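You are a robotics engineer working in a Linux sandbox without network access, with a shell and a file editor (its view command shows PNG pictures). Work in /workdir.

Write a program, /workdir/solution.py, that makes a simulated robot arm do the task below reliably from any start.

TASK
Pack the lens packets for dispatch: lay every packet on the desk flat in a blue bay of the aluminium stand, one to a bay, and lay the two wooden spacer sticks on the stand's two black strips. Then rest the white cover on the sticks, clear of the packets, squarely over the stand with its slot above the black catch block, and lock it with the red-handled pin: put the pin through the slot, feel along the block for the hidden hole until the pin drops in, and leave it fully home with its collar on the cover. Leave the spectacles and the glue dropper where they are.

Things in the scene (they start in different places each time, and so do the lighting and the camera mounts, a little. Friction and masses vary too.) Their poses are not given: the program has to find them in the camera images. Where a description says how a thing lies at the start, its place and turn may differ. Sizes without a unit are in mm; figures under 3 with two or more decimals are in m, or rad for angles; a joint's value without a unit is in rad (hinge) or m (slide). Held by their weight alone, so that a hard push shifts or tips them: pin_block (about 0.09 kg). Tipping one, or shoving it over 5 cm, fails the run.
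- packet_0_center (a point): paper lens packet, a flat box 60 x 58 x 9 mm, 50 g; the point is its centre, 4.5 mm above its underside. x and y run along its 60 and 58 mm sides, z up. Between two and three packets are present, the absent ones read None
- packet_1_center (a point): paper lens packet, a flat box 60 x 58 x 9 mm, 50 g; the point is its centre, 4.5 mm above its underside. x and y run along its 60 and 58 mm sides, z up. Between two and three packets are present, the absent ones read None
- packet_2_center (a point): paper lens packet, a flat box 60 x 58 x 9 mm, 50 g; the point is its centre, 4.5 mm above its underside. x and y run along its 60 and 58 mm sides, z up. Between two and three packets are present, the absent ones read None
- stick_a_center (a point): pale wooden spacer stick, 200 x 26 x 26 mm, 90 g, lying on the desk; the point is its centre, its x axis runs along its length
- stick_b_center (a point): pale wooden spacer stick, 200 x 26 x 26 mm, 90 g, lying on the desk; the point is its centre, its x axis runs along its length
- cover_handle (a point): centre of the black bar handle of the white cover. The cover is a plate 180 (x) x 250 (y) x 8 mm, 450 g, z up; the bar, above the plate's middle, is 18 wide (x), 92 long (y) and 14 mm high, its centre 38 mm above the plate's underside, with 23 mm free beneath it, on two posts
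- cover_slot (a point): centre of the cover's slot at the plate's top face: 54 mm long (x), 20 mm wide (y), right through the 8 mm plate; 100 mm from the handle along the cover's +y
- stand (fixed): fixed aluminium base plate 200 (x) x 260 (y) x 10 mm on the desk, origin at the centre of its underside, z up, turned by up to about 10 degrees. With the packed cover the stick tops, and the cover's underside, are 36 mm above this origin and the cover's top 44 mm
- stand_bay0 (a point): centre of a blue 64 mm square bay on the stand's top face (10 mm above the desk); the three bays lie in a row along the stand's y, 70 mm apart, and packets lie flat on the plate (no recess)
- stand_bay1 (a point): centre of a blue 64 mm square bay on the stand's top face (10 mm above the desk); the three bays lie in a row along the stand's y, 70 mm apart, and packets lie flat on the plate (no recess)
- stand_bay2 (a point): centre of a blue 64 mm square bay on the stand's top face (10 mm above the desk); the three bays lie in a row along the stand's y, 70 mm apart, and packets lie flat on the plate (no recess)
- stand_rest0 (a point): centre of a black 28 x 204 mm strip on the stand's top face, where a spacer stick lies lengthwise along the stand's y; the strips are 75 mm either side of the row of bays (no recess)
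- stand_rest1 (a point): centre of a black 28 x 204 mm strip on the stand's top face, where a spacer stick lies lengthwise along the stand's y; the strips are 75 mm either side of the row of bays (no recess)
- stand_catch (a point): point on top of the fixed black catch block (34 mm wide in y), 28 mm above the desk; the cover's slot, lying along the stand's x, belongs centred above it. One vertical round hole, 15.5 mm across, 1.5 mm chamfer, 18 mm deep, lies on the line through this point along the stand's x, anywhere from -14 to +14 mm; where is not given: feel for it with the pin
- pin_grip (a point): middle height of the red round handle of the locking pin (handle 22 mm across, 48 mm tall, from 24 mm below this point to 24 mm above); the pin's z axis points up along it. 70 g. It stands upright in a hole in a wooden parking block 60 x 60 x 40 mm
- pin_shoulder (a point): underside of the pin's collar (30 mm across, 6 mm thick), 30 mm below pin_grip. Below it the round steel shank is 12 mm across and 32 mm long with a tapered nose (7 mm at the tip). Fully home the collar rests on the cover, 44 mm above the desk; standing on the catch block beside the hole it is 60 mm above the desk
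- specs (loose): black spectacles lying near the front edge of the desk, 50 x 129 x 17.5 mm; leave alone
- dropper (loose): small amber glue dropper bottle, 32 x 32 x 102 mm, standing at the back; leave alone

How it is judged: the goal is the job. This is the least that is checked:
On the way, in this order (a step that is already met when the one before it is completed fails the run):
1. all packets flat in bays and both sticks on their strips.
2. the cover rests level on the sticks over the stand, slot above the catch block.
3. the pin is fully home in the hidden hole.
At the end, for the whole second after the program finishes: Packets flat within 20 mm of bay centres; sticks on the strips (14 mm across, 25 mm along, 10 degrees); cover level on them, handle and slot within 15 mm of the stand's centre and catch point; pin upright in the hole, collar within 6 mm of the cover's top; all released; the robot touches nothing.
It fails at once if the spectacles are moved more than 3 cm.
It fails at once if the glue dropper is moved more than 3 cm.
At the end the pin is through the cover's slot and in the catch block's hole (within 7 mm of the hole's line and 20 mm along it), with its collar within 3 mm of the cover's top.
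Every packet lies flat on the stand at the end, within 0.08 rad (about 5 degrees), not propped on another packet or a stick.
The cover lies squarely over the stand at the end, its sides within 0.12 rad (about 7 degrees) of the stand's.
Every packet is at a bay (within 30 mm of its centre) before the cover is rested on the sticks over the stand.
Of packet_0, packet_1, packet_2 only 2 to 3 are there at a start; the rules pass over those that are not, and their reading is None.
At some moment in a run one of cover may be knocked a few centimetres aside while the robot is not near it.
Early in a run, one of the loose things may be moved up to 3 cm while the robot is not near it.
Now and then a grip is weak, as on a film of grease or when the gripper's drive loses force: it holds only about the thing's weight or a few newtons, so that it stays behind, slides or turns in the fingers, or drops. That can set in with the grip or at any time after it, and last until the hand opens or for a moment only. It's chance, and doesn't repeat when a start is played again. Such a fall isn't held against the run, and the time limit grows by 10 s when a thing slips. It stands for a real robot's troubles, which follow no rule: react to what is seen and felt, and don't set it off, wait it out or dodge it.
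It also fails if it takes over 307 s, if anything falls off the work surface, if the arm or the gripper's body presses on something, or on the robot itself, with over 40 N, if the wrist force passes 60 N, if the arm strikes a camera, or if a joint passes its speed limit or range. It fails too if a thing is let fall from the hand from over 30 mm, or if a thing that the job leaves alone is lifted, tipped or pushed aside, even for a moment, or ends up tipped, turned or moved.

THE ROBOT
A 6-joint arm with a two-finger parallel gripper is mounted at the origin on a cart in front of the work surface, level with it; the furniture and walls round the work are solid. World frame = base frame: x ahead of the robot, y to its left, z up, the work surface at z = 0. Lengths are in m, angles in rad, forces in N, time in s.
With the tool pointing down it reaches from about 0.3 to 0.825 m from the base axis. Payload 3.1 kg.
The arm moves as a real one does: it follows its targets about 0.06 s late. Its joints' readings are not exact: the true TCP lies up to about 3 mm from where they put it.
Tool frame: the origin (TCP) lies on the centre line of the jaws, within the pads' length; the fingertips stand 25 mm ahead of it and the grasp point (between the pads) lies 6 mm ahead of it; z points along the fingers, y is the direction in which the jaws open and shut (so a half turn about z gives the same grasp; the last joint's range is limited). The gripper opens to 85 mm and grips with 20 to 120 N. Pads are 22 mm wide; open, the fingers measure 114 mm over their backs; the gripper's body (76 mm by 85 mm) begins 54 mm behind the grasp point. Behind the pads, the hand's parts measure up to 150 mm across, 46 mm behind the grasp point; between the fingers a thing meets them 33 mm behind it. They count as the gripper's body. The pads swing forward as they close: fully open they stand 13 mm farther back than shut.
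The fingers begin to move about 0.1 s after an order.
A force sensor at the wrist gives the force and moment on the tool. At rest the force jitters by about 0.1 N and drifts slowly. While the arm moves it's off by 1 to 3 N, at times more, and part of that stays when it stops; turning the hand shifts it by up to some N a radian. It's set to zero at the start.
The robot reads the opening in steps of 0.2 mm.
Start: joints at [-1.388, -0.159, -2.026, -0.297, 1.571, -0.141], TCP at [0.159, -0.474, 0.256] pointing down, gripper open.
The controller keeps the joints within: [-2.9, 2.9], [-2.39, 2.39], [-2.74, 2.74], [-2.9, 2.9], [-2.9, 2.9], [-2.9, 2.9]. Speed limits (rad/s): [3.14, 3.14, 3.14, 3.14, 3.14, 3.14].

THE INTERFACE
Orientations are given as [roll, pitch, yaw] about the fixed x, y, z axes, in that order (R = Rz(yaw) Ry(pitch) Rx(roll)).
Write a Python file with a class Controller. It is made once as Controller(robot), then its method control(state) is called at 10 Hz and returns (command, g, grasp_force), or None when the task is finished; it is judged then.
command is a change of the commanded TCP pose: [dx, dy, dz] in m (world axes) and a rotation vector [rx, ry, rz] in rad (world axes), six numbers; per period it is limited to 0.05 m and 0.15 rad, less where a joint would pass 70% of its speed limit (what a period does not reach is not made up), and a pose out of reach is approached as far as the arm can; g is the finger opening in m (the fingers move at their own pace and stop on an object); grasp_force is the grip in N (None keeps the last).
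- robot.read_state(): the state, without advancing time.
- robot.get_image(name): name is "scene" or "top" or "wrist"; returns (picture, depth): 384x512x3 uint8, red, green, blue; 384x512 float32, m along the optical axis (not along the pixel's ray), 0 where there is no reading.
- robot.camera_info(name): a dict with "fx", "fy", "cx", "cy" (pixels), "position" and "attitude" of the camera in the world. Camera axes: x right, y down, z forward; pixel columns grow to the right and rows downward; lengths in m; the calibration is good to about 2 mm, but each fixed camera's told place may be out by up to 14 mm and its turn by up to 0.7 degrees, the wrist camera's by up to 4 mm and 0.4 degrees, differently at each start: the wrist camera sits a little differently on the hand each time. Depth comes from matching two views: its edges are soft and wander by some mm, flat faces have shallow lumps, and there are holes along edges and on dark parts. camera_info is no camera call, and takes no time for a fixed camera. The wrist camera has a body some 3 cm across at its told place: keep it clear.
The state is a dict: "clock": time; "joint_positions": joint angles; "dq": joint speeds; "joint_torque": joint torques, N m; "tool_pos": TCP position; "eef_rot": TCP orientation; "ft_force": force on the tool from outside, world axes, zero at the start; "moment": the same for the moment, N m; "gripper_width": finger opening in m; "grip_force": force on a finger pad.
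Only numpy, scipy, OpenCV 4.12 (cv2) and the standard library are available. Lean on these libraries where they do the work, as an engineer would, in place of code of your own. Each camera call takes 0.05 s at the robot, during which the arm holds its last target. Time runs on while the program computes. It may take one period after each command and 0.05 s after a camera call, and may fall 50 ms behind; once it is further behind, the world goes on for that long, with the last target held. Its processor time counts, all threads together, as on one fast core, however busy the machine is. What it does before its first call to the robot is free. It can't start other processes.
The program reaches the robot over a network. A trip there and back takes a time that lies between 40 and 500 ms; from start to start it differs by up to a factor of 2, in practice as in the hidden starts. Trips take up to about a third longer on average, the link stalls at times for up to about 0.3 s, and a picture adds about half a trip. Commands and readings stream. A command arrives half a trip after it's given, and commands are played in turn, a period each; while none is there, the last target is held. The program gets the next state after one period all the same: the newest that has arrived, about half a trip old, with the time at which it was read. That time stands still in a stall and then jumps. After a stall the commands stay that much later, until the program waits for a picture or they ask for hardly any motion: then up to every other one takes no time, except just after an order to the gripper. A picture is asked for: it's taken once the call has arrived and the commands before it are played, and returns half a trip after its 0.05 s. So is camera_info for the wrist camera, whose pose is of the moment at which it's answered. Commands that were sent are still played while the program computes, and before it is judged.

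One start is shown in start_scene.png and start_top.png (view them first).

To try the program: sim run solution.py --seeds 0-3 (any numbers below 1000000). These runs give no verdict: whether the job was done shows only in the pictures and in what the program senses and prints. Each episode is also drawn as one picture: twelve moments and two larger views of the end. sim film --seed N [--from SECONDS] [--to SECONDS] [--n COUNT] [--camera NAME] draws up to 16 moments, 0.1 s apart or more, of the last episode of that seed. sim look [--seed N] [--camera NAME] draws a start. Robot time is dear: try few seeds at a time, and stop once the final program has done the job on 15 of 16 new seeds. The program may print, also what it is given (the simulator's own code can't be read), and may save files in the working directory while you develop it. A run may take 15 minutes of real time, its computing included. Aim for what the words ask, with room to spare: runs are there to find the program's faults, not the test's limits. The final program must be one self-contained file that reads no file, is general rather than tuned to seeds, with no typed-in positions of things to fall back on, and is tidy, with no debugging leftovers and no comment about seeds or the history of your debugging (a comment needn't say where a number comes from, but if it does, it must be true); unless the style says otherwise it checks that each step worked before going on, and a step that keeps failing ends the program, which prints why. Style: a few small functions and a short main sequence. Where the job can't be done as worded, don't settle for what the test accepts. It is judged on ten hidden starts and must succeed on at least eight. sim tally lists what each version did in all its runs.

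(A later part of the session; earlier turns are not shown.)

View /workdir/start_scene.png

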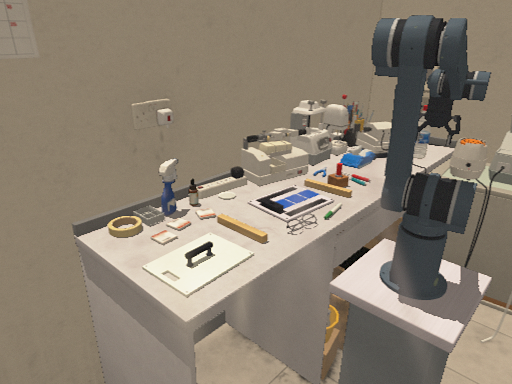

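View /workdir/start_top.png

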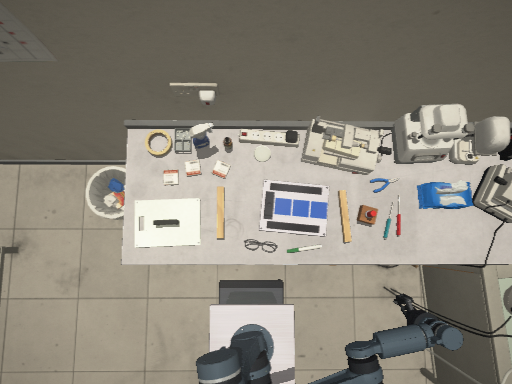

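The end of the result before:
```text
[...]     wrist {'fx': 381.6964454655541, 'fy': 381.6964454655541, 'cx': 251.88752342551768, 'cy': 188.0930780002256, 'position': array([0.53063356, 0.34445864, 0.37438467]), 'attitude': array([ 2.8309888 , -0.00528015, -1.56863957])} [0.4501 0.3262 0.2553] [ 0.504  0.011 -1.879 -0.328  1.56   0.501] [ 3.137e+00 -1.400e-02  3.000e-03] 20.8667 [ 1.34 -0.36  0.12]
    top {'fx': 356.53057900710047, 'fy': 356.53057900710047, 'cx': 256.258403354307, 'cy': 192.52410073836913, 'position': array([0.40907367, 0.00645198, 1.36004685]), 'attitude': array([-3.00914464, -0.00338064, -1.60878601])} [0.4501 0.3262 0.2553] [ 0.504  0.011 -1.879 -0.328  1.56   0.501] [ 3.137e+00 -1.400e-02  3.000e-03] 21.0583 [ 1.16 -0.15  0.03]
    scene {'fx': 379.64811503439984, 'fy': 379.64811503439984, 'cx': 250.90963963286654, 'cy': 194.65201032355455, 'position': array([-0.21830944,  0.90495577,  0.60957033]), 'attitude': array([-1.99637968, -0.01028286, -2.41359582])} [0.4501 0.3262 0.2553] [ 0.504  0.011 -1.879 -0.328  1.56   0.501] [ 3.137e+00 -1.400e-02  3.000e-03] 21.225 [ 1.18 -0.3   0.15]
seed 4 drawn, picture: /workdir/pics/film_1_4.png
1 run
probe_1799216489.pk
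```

```bash
cd /workdir; cat > v.py <<'E'
import pickle,glob,cv2,numpy as np
from scipy.spatial.transform import Rotation as R
def cloud(d,ci):
    v,u=np.mgrid[:384,:512]
    P=np.dstack([(u-ci['cx'])/ci['fx']*d,(v-ci['cy'])/ci['fy']*d,d])
    return P@R.from_euler('xyz',ci['attitude']).as_matrix().T+ci['position']
def hv(d,ci,lo=-0.01,hi=0.05):
    z=cloud(d,ci)[...,2]
    c=cv2.applyColorMap(np.uint8(np.clip((z-lo)/(hi-lo),0,1)*255),cv2.COLORMAP_TURBO);c[d==0]=0
    return c
if __name__=='__main__':
    sh,log=pickle.load(open(sorted(glob.glob('d/probe*'))[-1],'rb'))
    t=[np.hstack([sh[i][1][...,::-1],hv(sh[i][2],sh[i][3])]) for i in (0,3,4,6,7,8,9,10)]
    cv2.imwrite('m.png',np.vstack([np.hstack(t[i:i+2]) for i in (0,2,4,6)]))
    for st,p in log[:40]: print(st['clock'],np.round(st['tool_pos'],4),np.round(p,4),np.round(st['ft_force'],2))
    for st,p in log[-19:]: print(st['clock'],st['gripper_width'],st['grip_force'])
E
python3 v.py
```

View /workdir/m.png

View /workdir/pics/film_1_4.png

```text
0.0 [ 0.159  -0.4703  0.251 ] [ 0.159  -0.4703  0.251 ] [0. 0. 0.]
0.6417 [ 0.159  -0.4703  0.2511] [ 0.1601 -0.4698  0.2512] [0.08 0.04 0.02]
0.75 [ 0.159  -0.4703  0.2511] [ 0.1636 -0.4684  0.2515] [-0.18  0.07 -0.06]
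0.8417 [ 0.1598 -0.47    0.2516] [ 0.1692 -0.4661  0.2521] [ 0.27 -0.03  0.09]
0.9417 [ 0.163  -0.4689  0.2525] [ 0.177  -0.4628  0.2528] [ 0.66  1.06 -0.68]
1.0333 [ 0.1702 -0.4672  0.2548] [ 0.1868 -0.4588  0.2538] [0.27 0.19 0.17]
1.125 [ 0.1791 -0.4646  0.257 ] [ 0.1984 -0.454   0.255 ] [ 0.39  0.25 -0.13]
1.25 [ 0.1925 -0.4601  0.2595] [ 0.2118 -0.4485  0.2563] [-0.06 -0.11  0.04]
1.275 [ 0.1956 -0.4591  0.26  ] [ 0.2265 -0.4424  0.2578] [-0.2  -0.01 -0.04]
1.45 [ 0.2189 -0.4493  0.2621] [ 0.2425 -0.4357  0.2594] [ 1.66  0.64 -0.74]
1.55 [ 0.2284 -0.4456  0.2642] [ 0.2595 -0.4287  0.261 ] [-0.12 -0.54 -0.39]
1.6417 [ 0.2414 -0.4403  0.2673] [ 0.2772 -0.4214  0.2628] [0.47 0.03 0.11]
1.75 [ 0.2605 -0.4323  0.27  ] [ 0.2954 -0.4139  0.2646] [ 0.97 -0.91 -0.16]
1.85 [ 0.2782 -0.4249  0.2718] [ 0.3136 -0.4064  0.2664] [ 0.87  0.44 -0.05]
1.9417 [ 0.2948 -0.4181  0.2735] [ 0.3318 -0.3989  0.2682] [ 0.21 -0.82  0.63]
2.05 [ 0.3145 -0.4099  0.2755] [ 0.3495 -0.3916  0.27  ] [0.42 0.35 0.48]
2.15 [ 0.3326 -0.4024  0.2773] [ 0.3664 -0.3845  0.2717] [0.13 0.97 0.22]
2.2417 [ 0.3488 -0.3957  0.279 ] [ 0.3825 -0.3779  0.2733] [ 0.39 -0.3  -0.02]
2.3417 [ 0.3659 -0.3886  0.2807] [ 0.3972 -0.3718  0.2747] [ 0.85 -0.16  0.03]
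2.45 [ 0.3832 -0.3814  0.2824] [ 0.4106 -0.3663  0.2761] [ 0.96 -0.48  0.55]
2.55 [ 0.3981 -0.3752  0.2832] [ 0.4222 -0.3615  0.2772] [ 0.58 -0.65 -0.02]
2.625 [ 0.4082 -0.3709  0.2833] [ 0.432  -0.3574  0.2782] [ 0.74 -0.37  0.4 ]
2.7417 [ 0.4223 -0.365   0.2836] [ 0.4398 -0.3542  0.279 ] [0.92 0.15 0.17]
2.8417 [ 0.4323 -0.3607  0.284 ] [ 0.4454 -0.3519  0.2795] [ 1.57  0.11 -0.1 ]
2.95 [ 0.4411 -0.3568  0.2845] [ 0.4489 -0.3505  0.2799] [1.09 0.38 0.14]
3.0417 [ 0.4467 -0.354   0.2849] [ 0.45 -0.35  0.28] [ 1.03 -0.59 -0.4 ]
3.15 [ 0.4511 -0.3518  0.2852] [ 0.45 -0.35  0.28] [1.6  0.29 0.38]
3.25 [ 0.4517 -0.352   0.2853] [ 0.45 -0.35  0.28] [ 0.99 -0.18 -0.06]
3.35 [ 0.4516 -0.3521  0.2853] [ 0.45 -0.35  0.28] [1.21 0.15 0.12]
3.4417 [ 0.4513 -0.3523  0.2853] [ 0.45 -0.35  0.28] [ 1.47 -0.39 -0.03]
3.55 [ 0.4512 -0.3525  0.2853] [ 0.45 -0.35  0.28] [ 1.22 -0.18 -0.13]
3.65 [ 0.4511 -0.3526  0.2853] [ 0.45 -0.35  0.28] [ 1.31 -0.2  -0.19]
3.725 [ 0.451  -0.3527  0.2853] [ 0.45 -0.35  0.28] [ 1.3  -0.36  0.15]
3.85 [ 0.4509 -0.3528  0.2853] [ 0.45 -0.35  0.28] [ 1.21 -0.03  0.09]
4.4 [ 0.4501 -0.3538  0.2853] [ 0.4503 -0.3488  0.2798] [ 1.07 -0.37  0.19]
4.5 [ 0.4501 -0.3538  0.2853] [ 0.4512 -0.3451  0.2793] [ 1.08 -0.32 -0.05]
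4.5917 [ 0.4503 -0.3535  0.2853] [ 0.4527 -0.3391  0.2784] [ 1.   -0.22 -0.04]
4.7 [ 0.4492 -0.3505  0.2835] [ 0.4548 -0.3309  0.2771] [ 1.04 -0.62 -0.  ]
4.7917 [ 0.4506 -0.3429  0.2819] [ 0.4573 -0.3207  0.2756] [ 1.39 -1.08  0.86]
4.9 [ 0.4548 -0.3307  0.2811] [ 0.4603 -0.3088  0.2738] [ 1.61 -0.24 -0.04]
18.5417 0.084972 0.0
18.9 0.084972 0.0
19.0167 0.082563 0.0
19.1167 0.069423 0.0
19.2 0.057378000000000005 0.0
19.3083 0.040953 0.0
19.4167 0.023652 0.0
19.5083 0.009198000000000001 0.0
19.6167 0.0 0.0
19.7083 0.0 0.0
19.8083 0.0 0.0
19.9083 0.0 0.0
20.0167 0.0 0.0
20.1167 0.0 0.0
20.1917 0.0 0.0
20.3167 0.0 0.0
20.4167 0.0 0.0
20.5167 0.0 0.0
20.6 0.0 0.0
```

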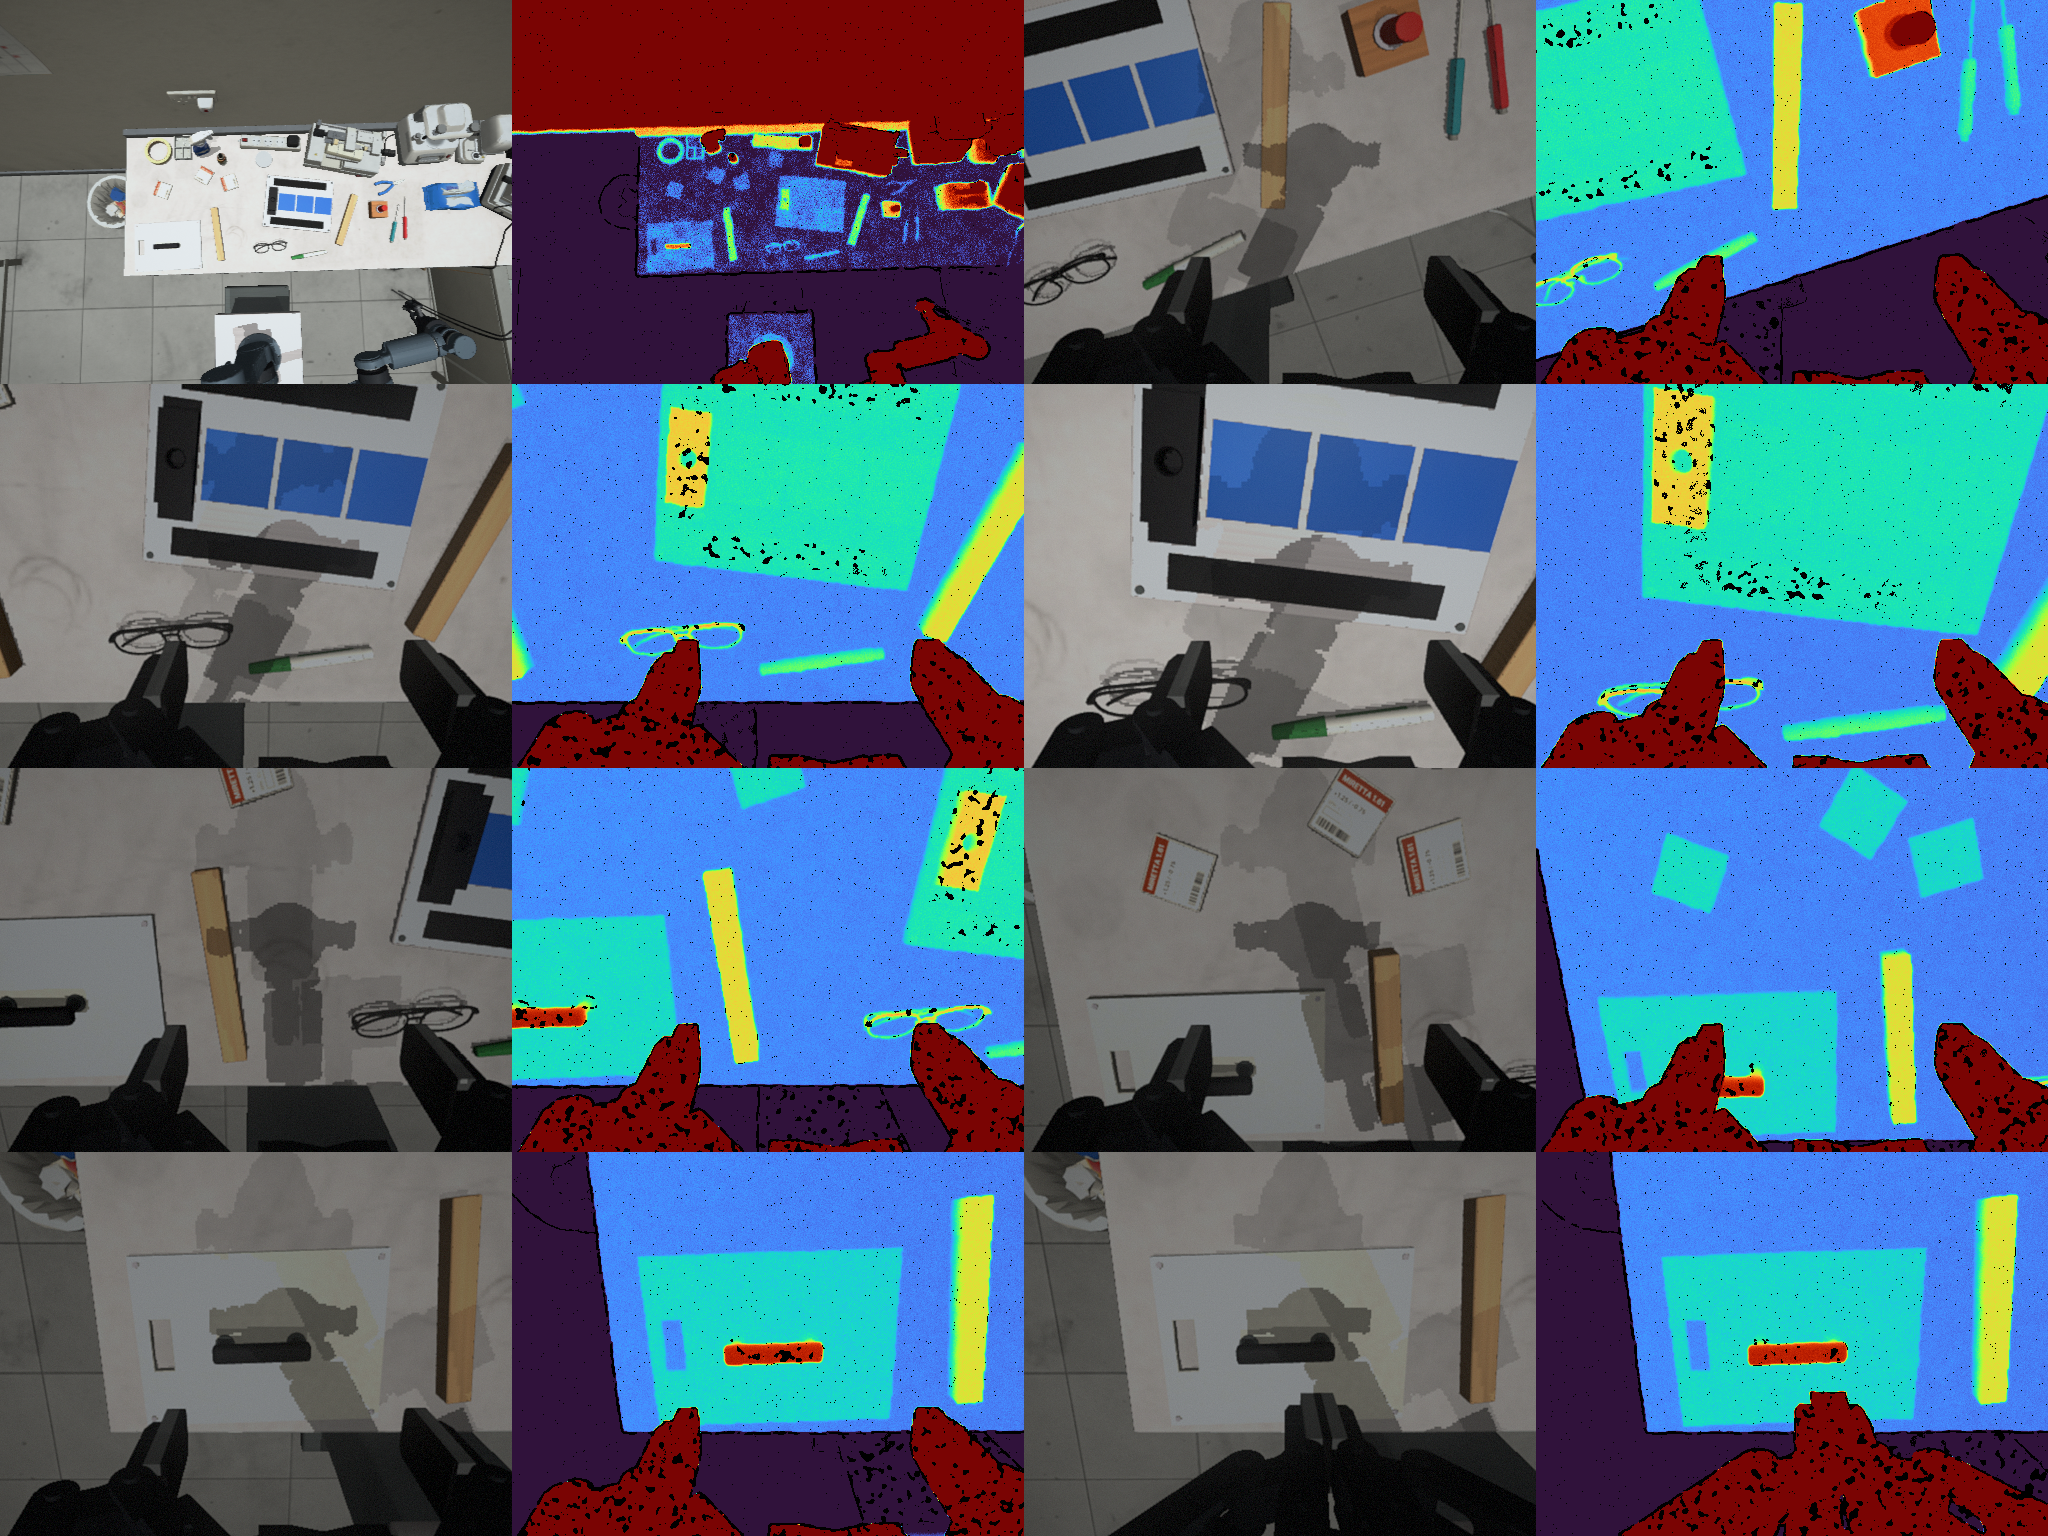

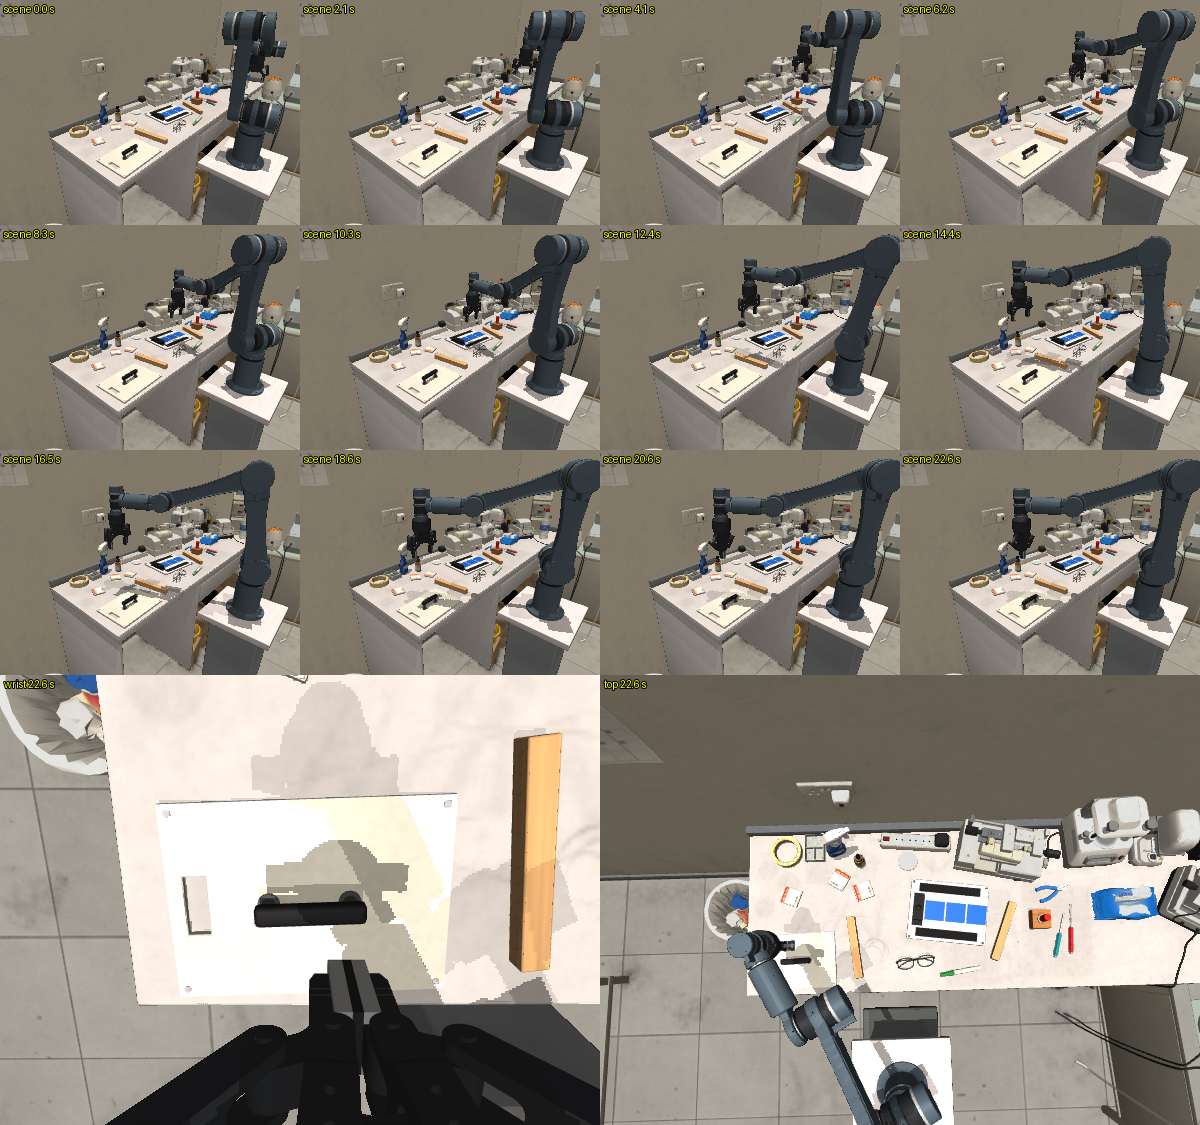

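```bash
cd /workdir; cat > a.py <<'E'
from v import *
np.set_printoptions(precision=4,suppress=True)
sh,log=pickle.load(open(sorted(glob.glob('d/probe*'))[0],'rb'))
for n,im,d,ci,st in sh:
    if n!='wrist':continue
    Rt=R.from_euler('xyz',st['eef_rot']);Rc=R.from_euler('xyz',ci['attitude'])
    P=cloud(d,ci);m=(d>0)&(abs(P[...,2])<0.005)
    A=np.c_[P[m][:,:2]-ci['position'][:2],np.ones(m.sum())]
    c=np.linalg.lstsq(A,P[m][:,2],rcond=None)[0] if m.sum() else 0
    print(Rt.inv().apply(ci['position']-st['tool_pos']),(Rt.inv()*Rc).as_euler('xyz'),c,np.std(A@c-P[m][:,2]))
    T=(P-st['tool_pos'])@Rt.as_matrix(); f=(d>0)&(d<0.19)&(T[...,2]>-0.01)&(abs(T[...,0])<0.03)
    print('   finger', np.percentile(T[f],[0.5,50,99.5],axis=0).T.ravel())
def ortho(i,c,s=0.0005,n=700):
    _,im,d,ci,st=sh[i]
    v,u=np.mgrid[:n,:n]
    W=np.dstack([c[0]-(v-n/2)*s,c[1]-(u-n/2)*s,np.full(u.shape,c[2])])
    C=(W-ci['position'])@R.from_euler('xyz',ci['attitude']).as_matrix()
    mx=np.float32(C[...,0]/C[...,2]*ci['fx']+ci['cx']);my=np.float32(C[...,1]/C[...,2]*ci['fy']+ci['cy'])
    return np.hstack([cv2.remap(im[...,::-1],mx,my,1),cv2.remap(hv(d,ci),mx,my,0)])
cv2.imwrite('m.png',np.vstack([ortho(4,(0.53,-0.16,0.01)),ortho(8,(0.6,0.28,0.009))]))
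E
python3 a.py
```

View /workdir/m.png

```text
[ 0.0822 -0.0174 -0.118 ] [-0.3245  0.0008  1.5715] [ 0.0052  0.0005 -0.0005] 0.0009150492024401442
   finger [-0.0227  0.0072  0.0126 -0.0854  0.0416  0.0706 -0.0099 -0.0002  0.0395]
[ 0.0822 -0.0175 -0.118 ] [-0.3245  0.0008  1.5715] [0.0008 0.0003 0.0003] 0.0009242371867843275
   finger [-0.0249  0.0071  0.0126 -0.0775  0.0414  0.0665 -0.0099  0.      0.0377]
[ 0.0822 -0.0175 -0.118 ] [-0.3245  0.0008  1.5715] [ 0.0002 -0.0001  0.0002] 0.0008955628730326233
   finger [-0.0239  0.0072  0.0127 -0.0739  0.0413  0.0673 -0.0099 -0.0004  0.0361]
[ 0.0822 -0.0174 -0.118 ] [-0.3245  0.0008  1.5715] [ 0.0001  0.0001 -0.0003] 0.0008637216807021276
   finger [-0.0256  0.0072  0.0127 -0.0748  0.0414  0.0657 -0.0099 -0.0002  0.0421]
[ 0.0822 -0.0175 -0.118 ] [-0.3246  0.0008  1.5714] [0.0007 0.0018 0.0006] 0.0008720704041635421
   finger [-0.024   0.0072  0.0126 -0.0692  0.0414  0.0677 -0.0099 -0.0004  0.0374]
[ 0.0822 -0.0174 -0.1181] [-0.3245  0.0008  1.5715] [-0.0006  0.0025  0.0001] 0.0008876475203881982
   finger [-0.0253  0.0073  0.0126 -0.0713  0.0414  0.0695 -0.0099 -0.0005  0.0371]
[ 0.0822 -0.0174 -0.118 ] [-0.3245  0.0008  1.5715] [-0.0011  0.0029  0.0001] 0.0009469896231595461
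   finger [-0.0238  0.0072  0.0127 -0.068   0.0414  0.0662 -0.0099 -0.0008  0.0397]
[ 0.0822 -0.0174 -0.118 ] [-0.3245  0.0008  1.5715] [-0.001   0.003   0.0001] 0.0009377948620028783
   finger [-0.0248  0.0112  0.0126 -0.0432 -0.0013  0.0538 -0.0099  0.0039  0.044 ]
```

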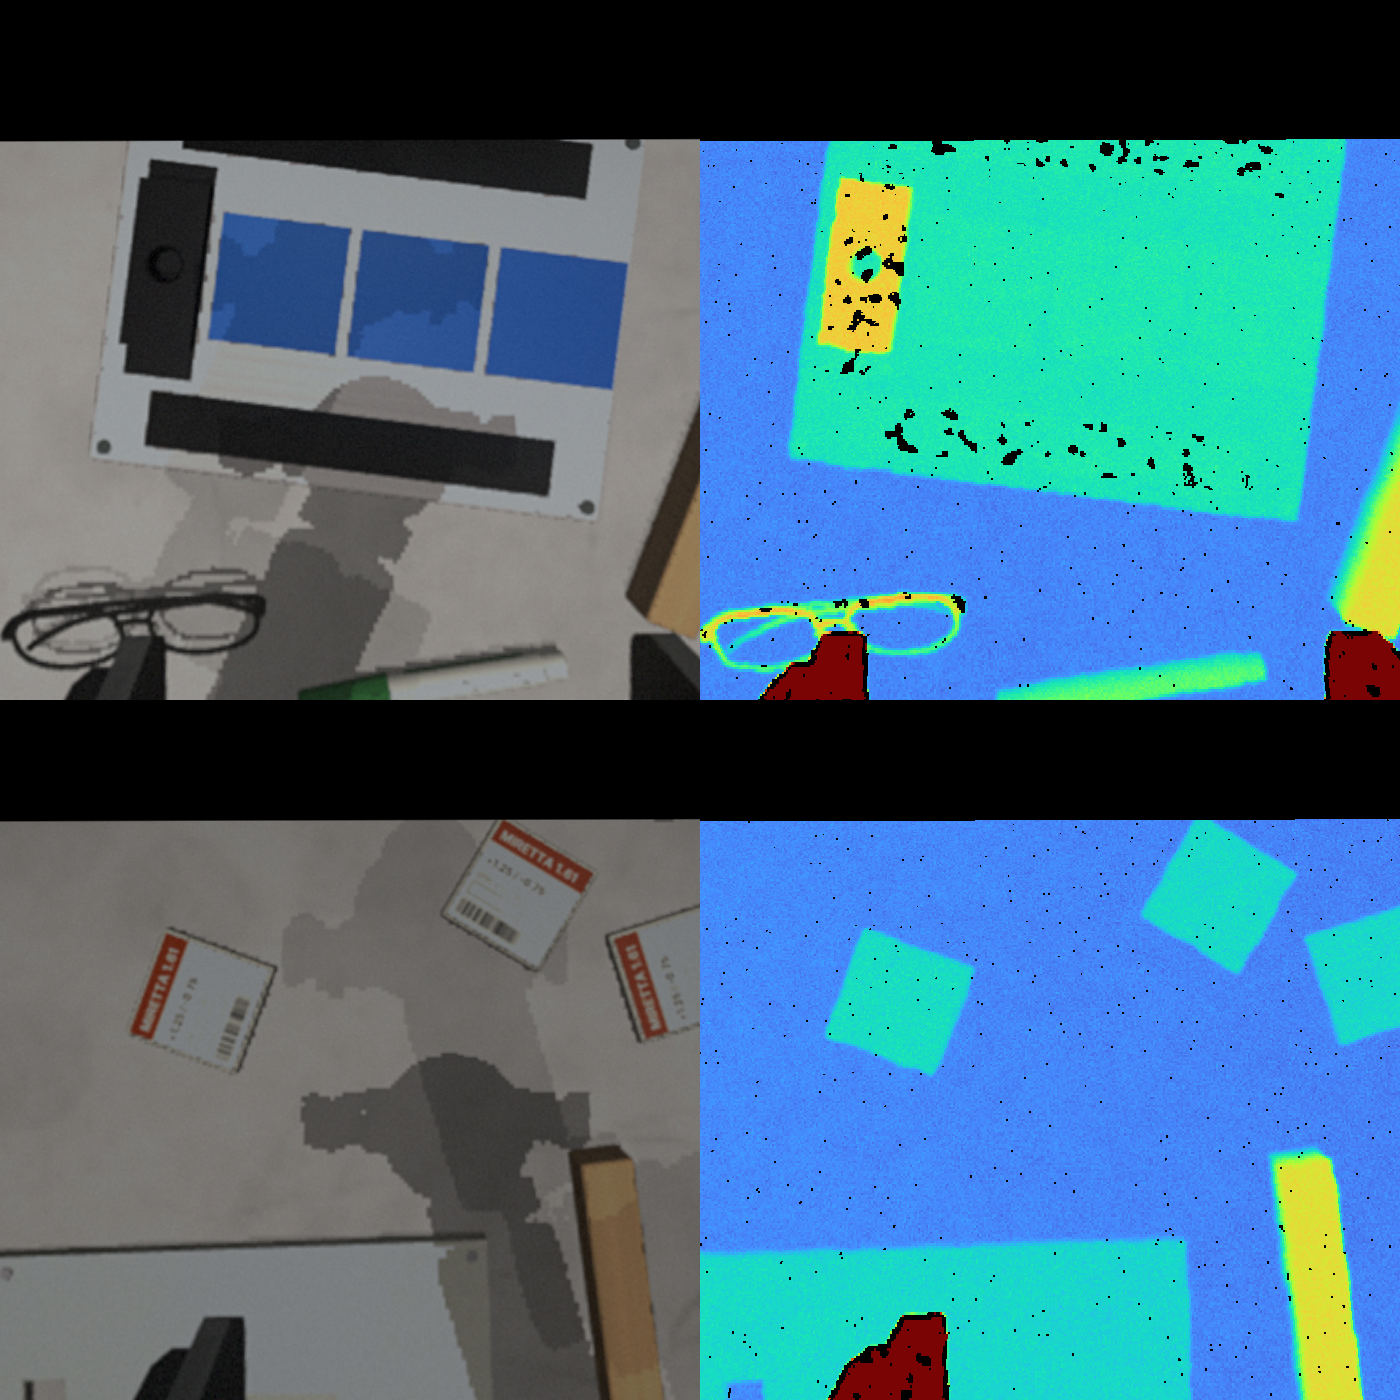

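```bash
cd /workdir; cat > probe2.py <<'E'
import numpy as np, pickle, time
from scipy.spatial.transform import Rotation as R
class Controller:
    def __init__(s, robot):
        s.r=robot; s.st=robot.read_state(); s.log=[]; s.shots=[]
        s.p=np.array(s.st['tool_pos']); s.R=R.from_euler('xyz',s.st['eef_rot']); s.g=0.085
        s.gen=s.main()
    def control(s,st):
        s.st=st; s.log.append((st,s.p.copy()))
        return next(s.gen,None)
    def shot(s,n):
        im,d=s.r.get_image(n); ci=s.r.camera_info(n); st=s.r.read_state()
        s.shots.append((n,im,d,ci,st)); print(n,np.round(st['tool_pos']-s.p,4),np.round(st['joint_positions'],3),np.round(st['eef_rot'],3),st['clock'],np.round(st['ft_force'],2))
    def move(s,p,yaw,T,w=5):
        p0=s.p.copy();R0=s.R;rv=(R.from_euler('xyz',[np.pi,0,yaw])*R0.inv()).as_rotvec()
        n=int(T*10);u0=0
        for i in range(1,n+1):
            u=(1-np.cos(np.pi*i/n))/2
            d=(np.array(p)-p0)*(u-u0);r=rv*(u-u0);u0=u
            s.p=s.p+d;s.R=R.from_rotvec(r)*s.R
            yield np.r_[d,r],s.g,40
        for i in range(w): yield np.zeros(6),s.g,40
    def main(s):
        h=np.pi/2
        yield from s.move([0.55,-0.42,0.40],-h,2.5,15); s.shot('wrist')
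        s.p=np.array(s.st['tool_pos']); s.R=R.from_euler('xyz',s.st['eef_rot'])
        for y in (-0.25,0.05,0.3):
            yield from s.move([0.55,y,0.40],-h,1.3); s.shot('wrist')
        yield from s.move([0.5,0.3,0.40],0,2); s.shot('wrist')
        yield from s.move([0.55,-0.1,0.28],h,2); s.shot('wrist')
        yield from s.move([0.55,-0.2,0.28],0,2,0)
        yield from s.move([0.55,-0.15,0.28],-h,2); s.shot('wrist')
        s.g=0
        yield from s.move([0.45,0.06,0.15],0,2); s.shot('wrist')
        yield from s.move([0.45,0.06,0.031],0,1.5); s.shot('wrist')
        f0=s.st['ft_force'][2]
        for i in range(40):
            yield from s.move(s.p-[0,0,0.0004],0,0.1,3)
            f=s.st['ft_force'][2]-f0
            print(np.round([s.p[2]*1e3,s.st['tool_pos'][2]*1e3,f],2))
            if f>15:break
        yield from s.move([0.45,0.06,0.1],0,1)
        pickle.dump((s.shots,s.log),open('d/probe_%d.pk'%int(time.time()),'wb'))
E
sim run probe2.py --seeds 3; cat > a.py <<'E'
from v import *
np.set_printoptions(precision=4,suppress=True,linewidth=150)
sh,log=pickle.load(open(sorted(glob.glob('d/probe*'))[-1],'rb'))
t=[np.hstack([sh[i][1][...,::-1],hv(sh[i][2],sh[i][3],hi=0.1)]) for i in (0,1,2,3,5,6,7,8)]
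cv2.imwrite('m.png',np.vstack([np.hstack(t[i:i+2]) for i in (0,2,4,6)]))
for n,im,d,ci,st in sh:
    Rt=R.from_euler('xyz',st['eef_rot']);Rc=R.from_euler('xyz',ci['attitude'])
    P=cloud(d,ci);m=(d>0)&(abs(P[...,2])<0.006)
    A=np.c_[P[m][:,:2]-ci['position'][:2],np.ones(m.sum())]
    c=np.linalg.lstsq(A,P[m][:,2],rcond=None)[0] if m.sum() else 0
    print(Rt.inv().apply(ci['position']-st['tool_pos']),(Rt.inv()*Rc).as_euler('xyz'),c,np.std(A@c-P[m][:,2]))
for st,p in log[52:78]: print(st['clock'],st['tool_pos'],p,st['ft_force'])
E
python3 a.py
```

View /workdir/m.png

```text
seed 3: ran (35.0 s)
  peaks (forces smoothed over 0.04 s; joint_speed as a share of its limit): {'wrist_N': 29.53, 'joint_speed': 0.57}
  printed:
    wrist [ 0.0001 -0.0038  0.0053] [-0.754  0.401 -0.983  0.18   1.558  0.817] [ 3.137 -0.014 -1.571] 4.2417 [ 0.03 -0.27 -0.44]
    wrist [ 0.0004  0.0008 -0.0001] [-0.542  0.113 -1.353  0.105  1.571  1.028] [ 3.142  0.    -1.57 ] 6.3333 [ 0.06 -0.12 -0.36]
    wrist [0.0001 0.0007 0.    ] [-0.036 -0.043 -1.514  0.099  1.571  1.534] [-3.141  0.    -1.57 ] 8.4583 [-0.19 -0.46 -0.32]
    wrist [-0.0003  0.0008 -0.    ] [ 0.388  0.181 -1.275  0.115  1.572  1.958] [ 3.141e+00  1.000e-03 -1.570e+00] 10.5583 [-0.17 -0.1  -0.31]
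    wrist [-0.      0.0001  0.    ] [ 0.42   0.049 -1.421  0.1    1.571  0.42 ] [-3.142  0.     0.   ] 13.4083 [-0.61 -0.18 -0.6 ]
    wrist [-0.0007 -0.0011 -0.0006] [-0.308  0.002 -1.81  -0.24   1.57  -1.877] [-3.14   0.     1.569] 16.175 [-0.6  -0.86 -0.45]
    wrist [ 0.0002 -0.      0.0002] [-0.39   0.035 -1.775 -0.24   1.571  1.181] [-3.141 -0.    -1.571] 20.9583 [-0.04 -0.26 -0.3 ]
    wrist [-0.      0.0005  0.    ] [-0.022 -0.136 -2.343 -0.636  1.571 -0.023] [-3.141e+00 -0.000e+00  1.000e-03] 23.7667 [-0.64 -0.06 -0.35]
    wrist [ 0.0002 -0.0002  0.    ] [-0.023  0.265 -2.435 -1.129  1.57  -0.023] [ 3.141 -0.    -0.   ] 26.0667 [-0.54  0.06 -0.54]
    [30.6  30.54 -0.  ]
    [30.2  29.98 -0.21]
    [29.8  29.58  0.08]
    [29.4  29.18 -0.15]
    [29.   28.79 -0.03]
    [28.6  28.4  -0.13]
    [28.2  28.01 -0.06]
    [27.8  27.61 -0.03]
    [27.4  27.21 -0.11]
    [27.   26.81  0.29]
    [2.660e+01 2.642e+01 2.000e-02]
    [2.620e+01 2.633e+01 2.000e-02]
    [25.8  26.04  2.96]
    [25.4  25.98 13.2 ]
    [25.   25.94 22.22]
seed 3 drawn, picture: /workdir/pics/film_2_3.png
1 run
[ 0.0822 -0.0174 -0.118 ] [-0.3245  0.0008  1.5715] [0.0039 0.0009 0.0046] 0.0008967391050034707
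[ 0.0822 -0.0174 -0.118 ] [-0.3245  0.0008  1.5715] [0.0038 0.0011 0.0046] 0.0008923877782100497
[ 0.0822 -0.0174 -0.118 ] [-0.3245  0.0008  1.5715] [0.0033 0.0017 0.0046] 0.0008042729631857805
[ 0.0822 -0.0174 -0.118 ] [-0.3245  0.0008  1.5715] [0.0024 0.0015 0.0044] 0.0010532851338661152
[ 0.0822 -0.0174 -0.118 ] [-0.3245  0.0008  1.5715] [0.0006 0.003  0.0047] 0.0010108559722674564
[ 0.0822 -0.0174 -0.1181] [-0.3245  0.0008  1.5715] [ 0.0013 -0.0011  0.0051] 0.0006378005059297742
[ 0.0822 -0.0174 -0.118 ] [-0.3245  0.0008  1.5715] [0.0042 0.0021 0.0044] 0.0007391143172662176
[ 0.0822 -0.0174 -0.118 ] [-0.3245  0.0008  1.5715] [0.0001 0.0025 0.0042] 0.0006858962116796843
[ 0.0822 -0.0174 -0.1181] [-0.3245  0.0008  1.5715] [0.     0.0033 0.0036] 0.0006298274923085455
5.45 [ 0.5497 -0.2661  0.4006] [ 0.55   -0.2525  0.4001] [ 0.4734 -0.3971  0.2312]
5.55 [ 0.5515 -0.253   0.4005] [ 0.55 -0.25  0.4 ] [ 0.5391  0.0543 -0.5431]
5.65 [ 0.5511 -0.2491  0.4002] [ 0.55 -0.25  0.4 ] [ 0.9509  1.1428 -0.226 ]
5.7417 [ 0.5508 -0.2485  0.4   ] [ 0.55 -0.25  0.4 ] [ 0.2742  0.1224 -0.1291]
5.85 [ 0.5507 -0.2487  0.3999] [ 0.55 -0.25  0.4 ] [ 0.2616 -0.1029 -0.4322]
5.925 [ 0.5506 -0.249   0.3999] [ 0.55 -0.25  0.4 ] [-0.1192 -0.3546 -0.4507]
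6.0417 [ 0.5505 -0.2491  0.3999] [ 0.55 -0.25  0.4 ] [-0.0447 -0.3158 -0.341 ]
6.4333 [ 0.5504 -0.2492  0.3999] [ 0.55   -0.2456  0.4   ] [ 0.106  -0.0596 -0.2388]
6.5333 [ 0.5494 -0.2487  0.3998] [ 0.55   -0.2328  0.4   ] [-0.2754 -0.182  -0.0271]
6.6333 [ 0.5465 -0.2464  0.3998] [ 0.55   -0.2123  0.4   ] [ 0.385  -0.589  -0.1701]
6.7333 [ 0.5472 -0.2276  0.3998] [ 0.55   -0.1852  0.4   ] [ 0.4687  0.2322 -0.3692]
6.825 [ 0.5479 -0.2046  0.4003] [ 0.55   -0.1532  0.4   ] [-0.5032 -1.5102 -0.9048]
6.925 [ 0.5484 -0.1745  0.4005] [ 0.55   -0.1181  0.4   ] [ 0.3388 -0.7432 -0.2633]
7.025 [ 0.5491 -0.1416  0.4008] [ 0.55   -0.0819  0.4   ] [ 0.8914 -1.3256 -0.8354]
7.1333 [ 0.549  -0.1048  0.401 ] [ 0.55   -0.0468  0.4   ] [ 1.1281 -0.1898 -1.9422]
7.225 [ 0.5494 -0.0717  0.4012] [ 0.55   -0.0148  0.4   ] [ 0.899  -0.123  -0.5307]
7.3167 [ 0.5496 -0.039   0.4013] [0.55   0.0123 0.4   ] [-0.2465 -0.4695  0.0824]
7.4333 [0.5499 0.0018 0.4013] [0.55   0.0328 0.4   ] [ 0.4482  3.1298 -1.1025]
7.5167 [0.5496 0.018  0.4014] [0.55   0.0456 0.4   ] [ 0.4527 -0.5564 -0.8538]
7.6333 [0.5488 0.032  0.4013] [0.55 0.05 0.4 ] [-0.1594  0.5199 -0.867 ]
7.7333 [0.5478 0.0494 0.4009] [0.55 0.05 0.4 ] [ 0.0708 -0.3844  0.1148]
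7.8333 [0.548  0.052  0.3994] [0.55 0.05 0.4 ] [ 0.0708 -0.715  -0.5851]
7.9333 [0.5488 0.051  0.3993] [0.55 0.05 0.4 ] [-0.0173 -0.4238 -0.02  ]
8.025 [0.5494 0.051  0.3998] [0.55 0.05 0.4 ] [-0.0911 -0.0901  0.012 ]
8.1333 [0.5497 0.0509 0.3998] [0.55 0.05 0.4 ] [-0.1956 -0.4329 -0.2793]
8.575 [0.5501 0.0507 0.4001] [0.55   0.0536 0.4   ] [-0.0218 -0.4546 -0.5116]
```

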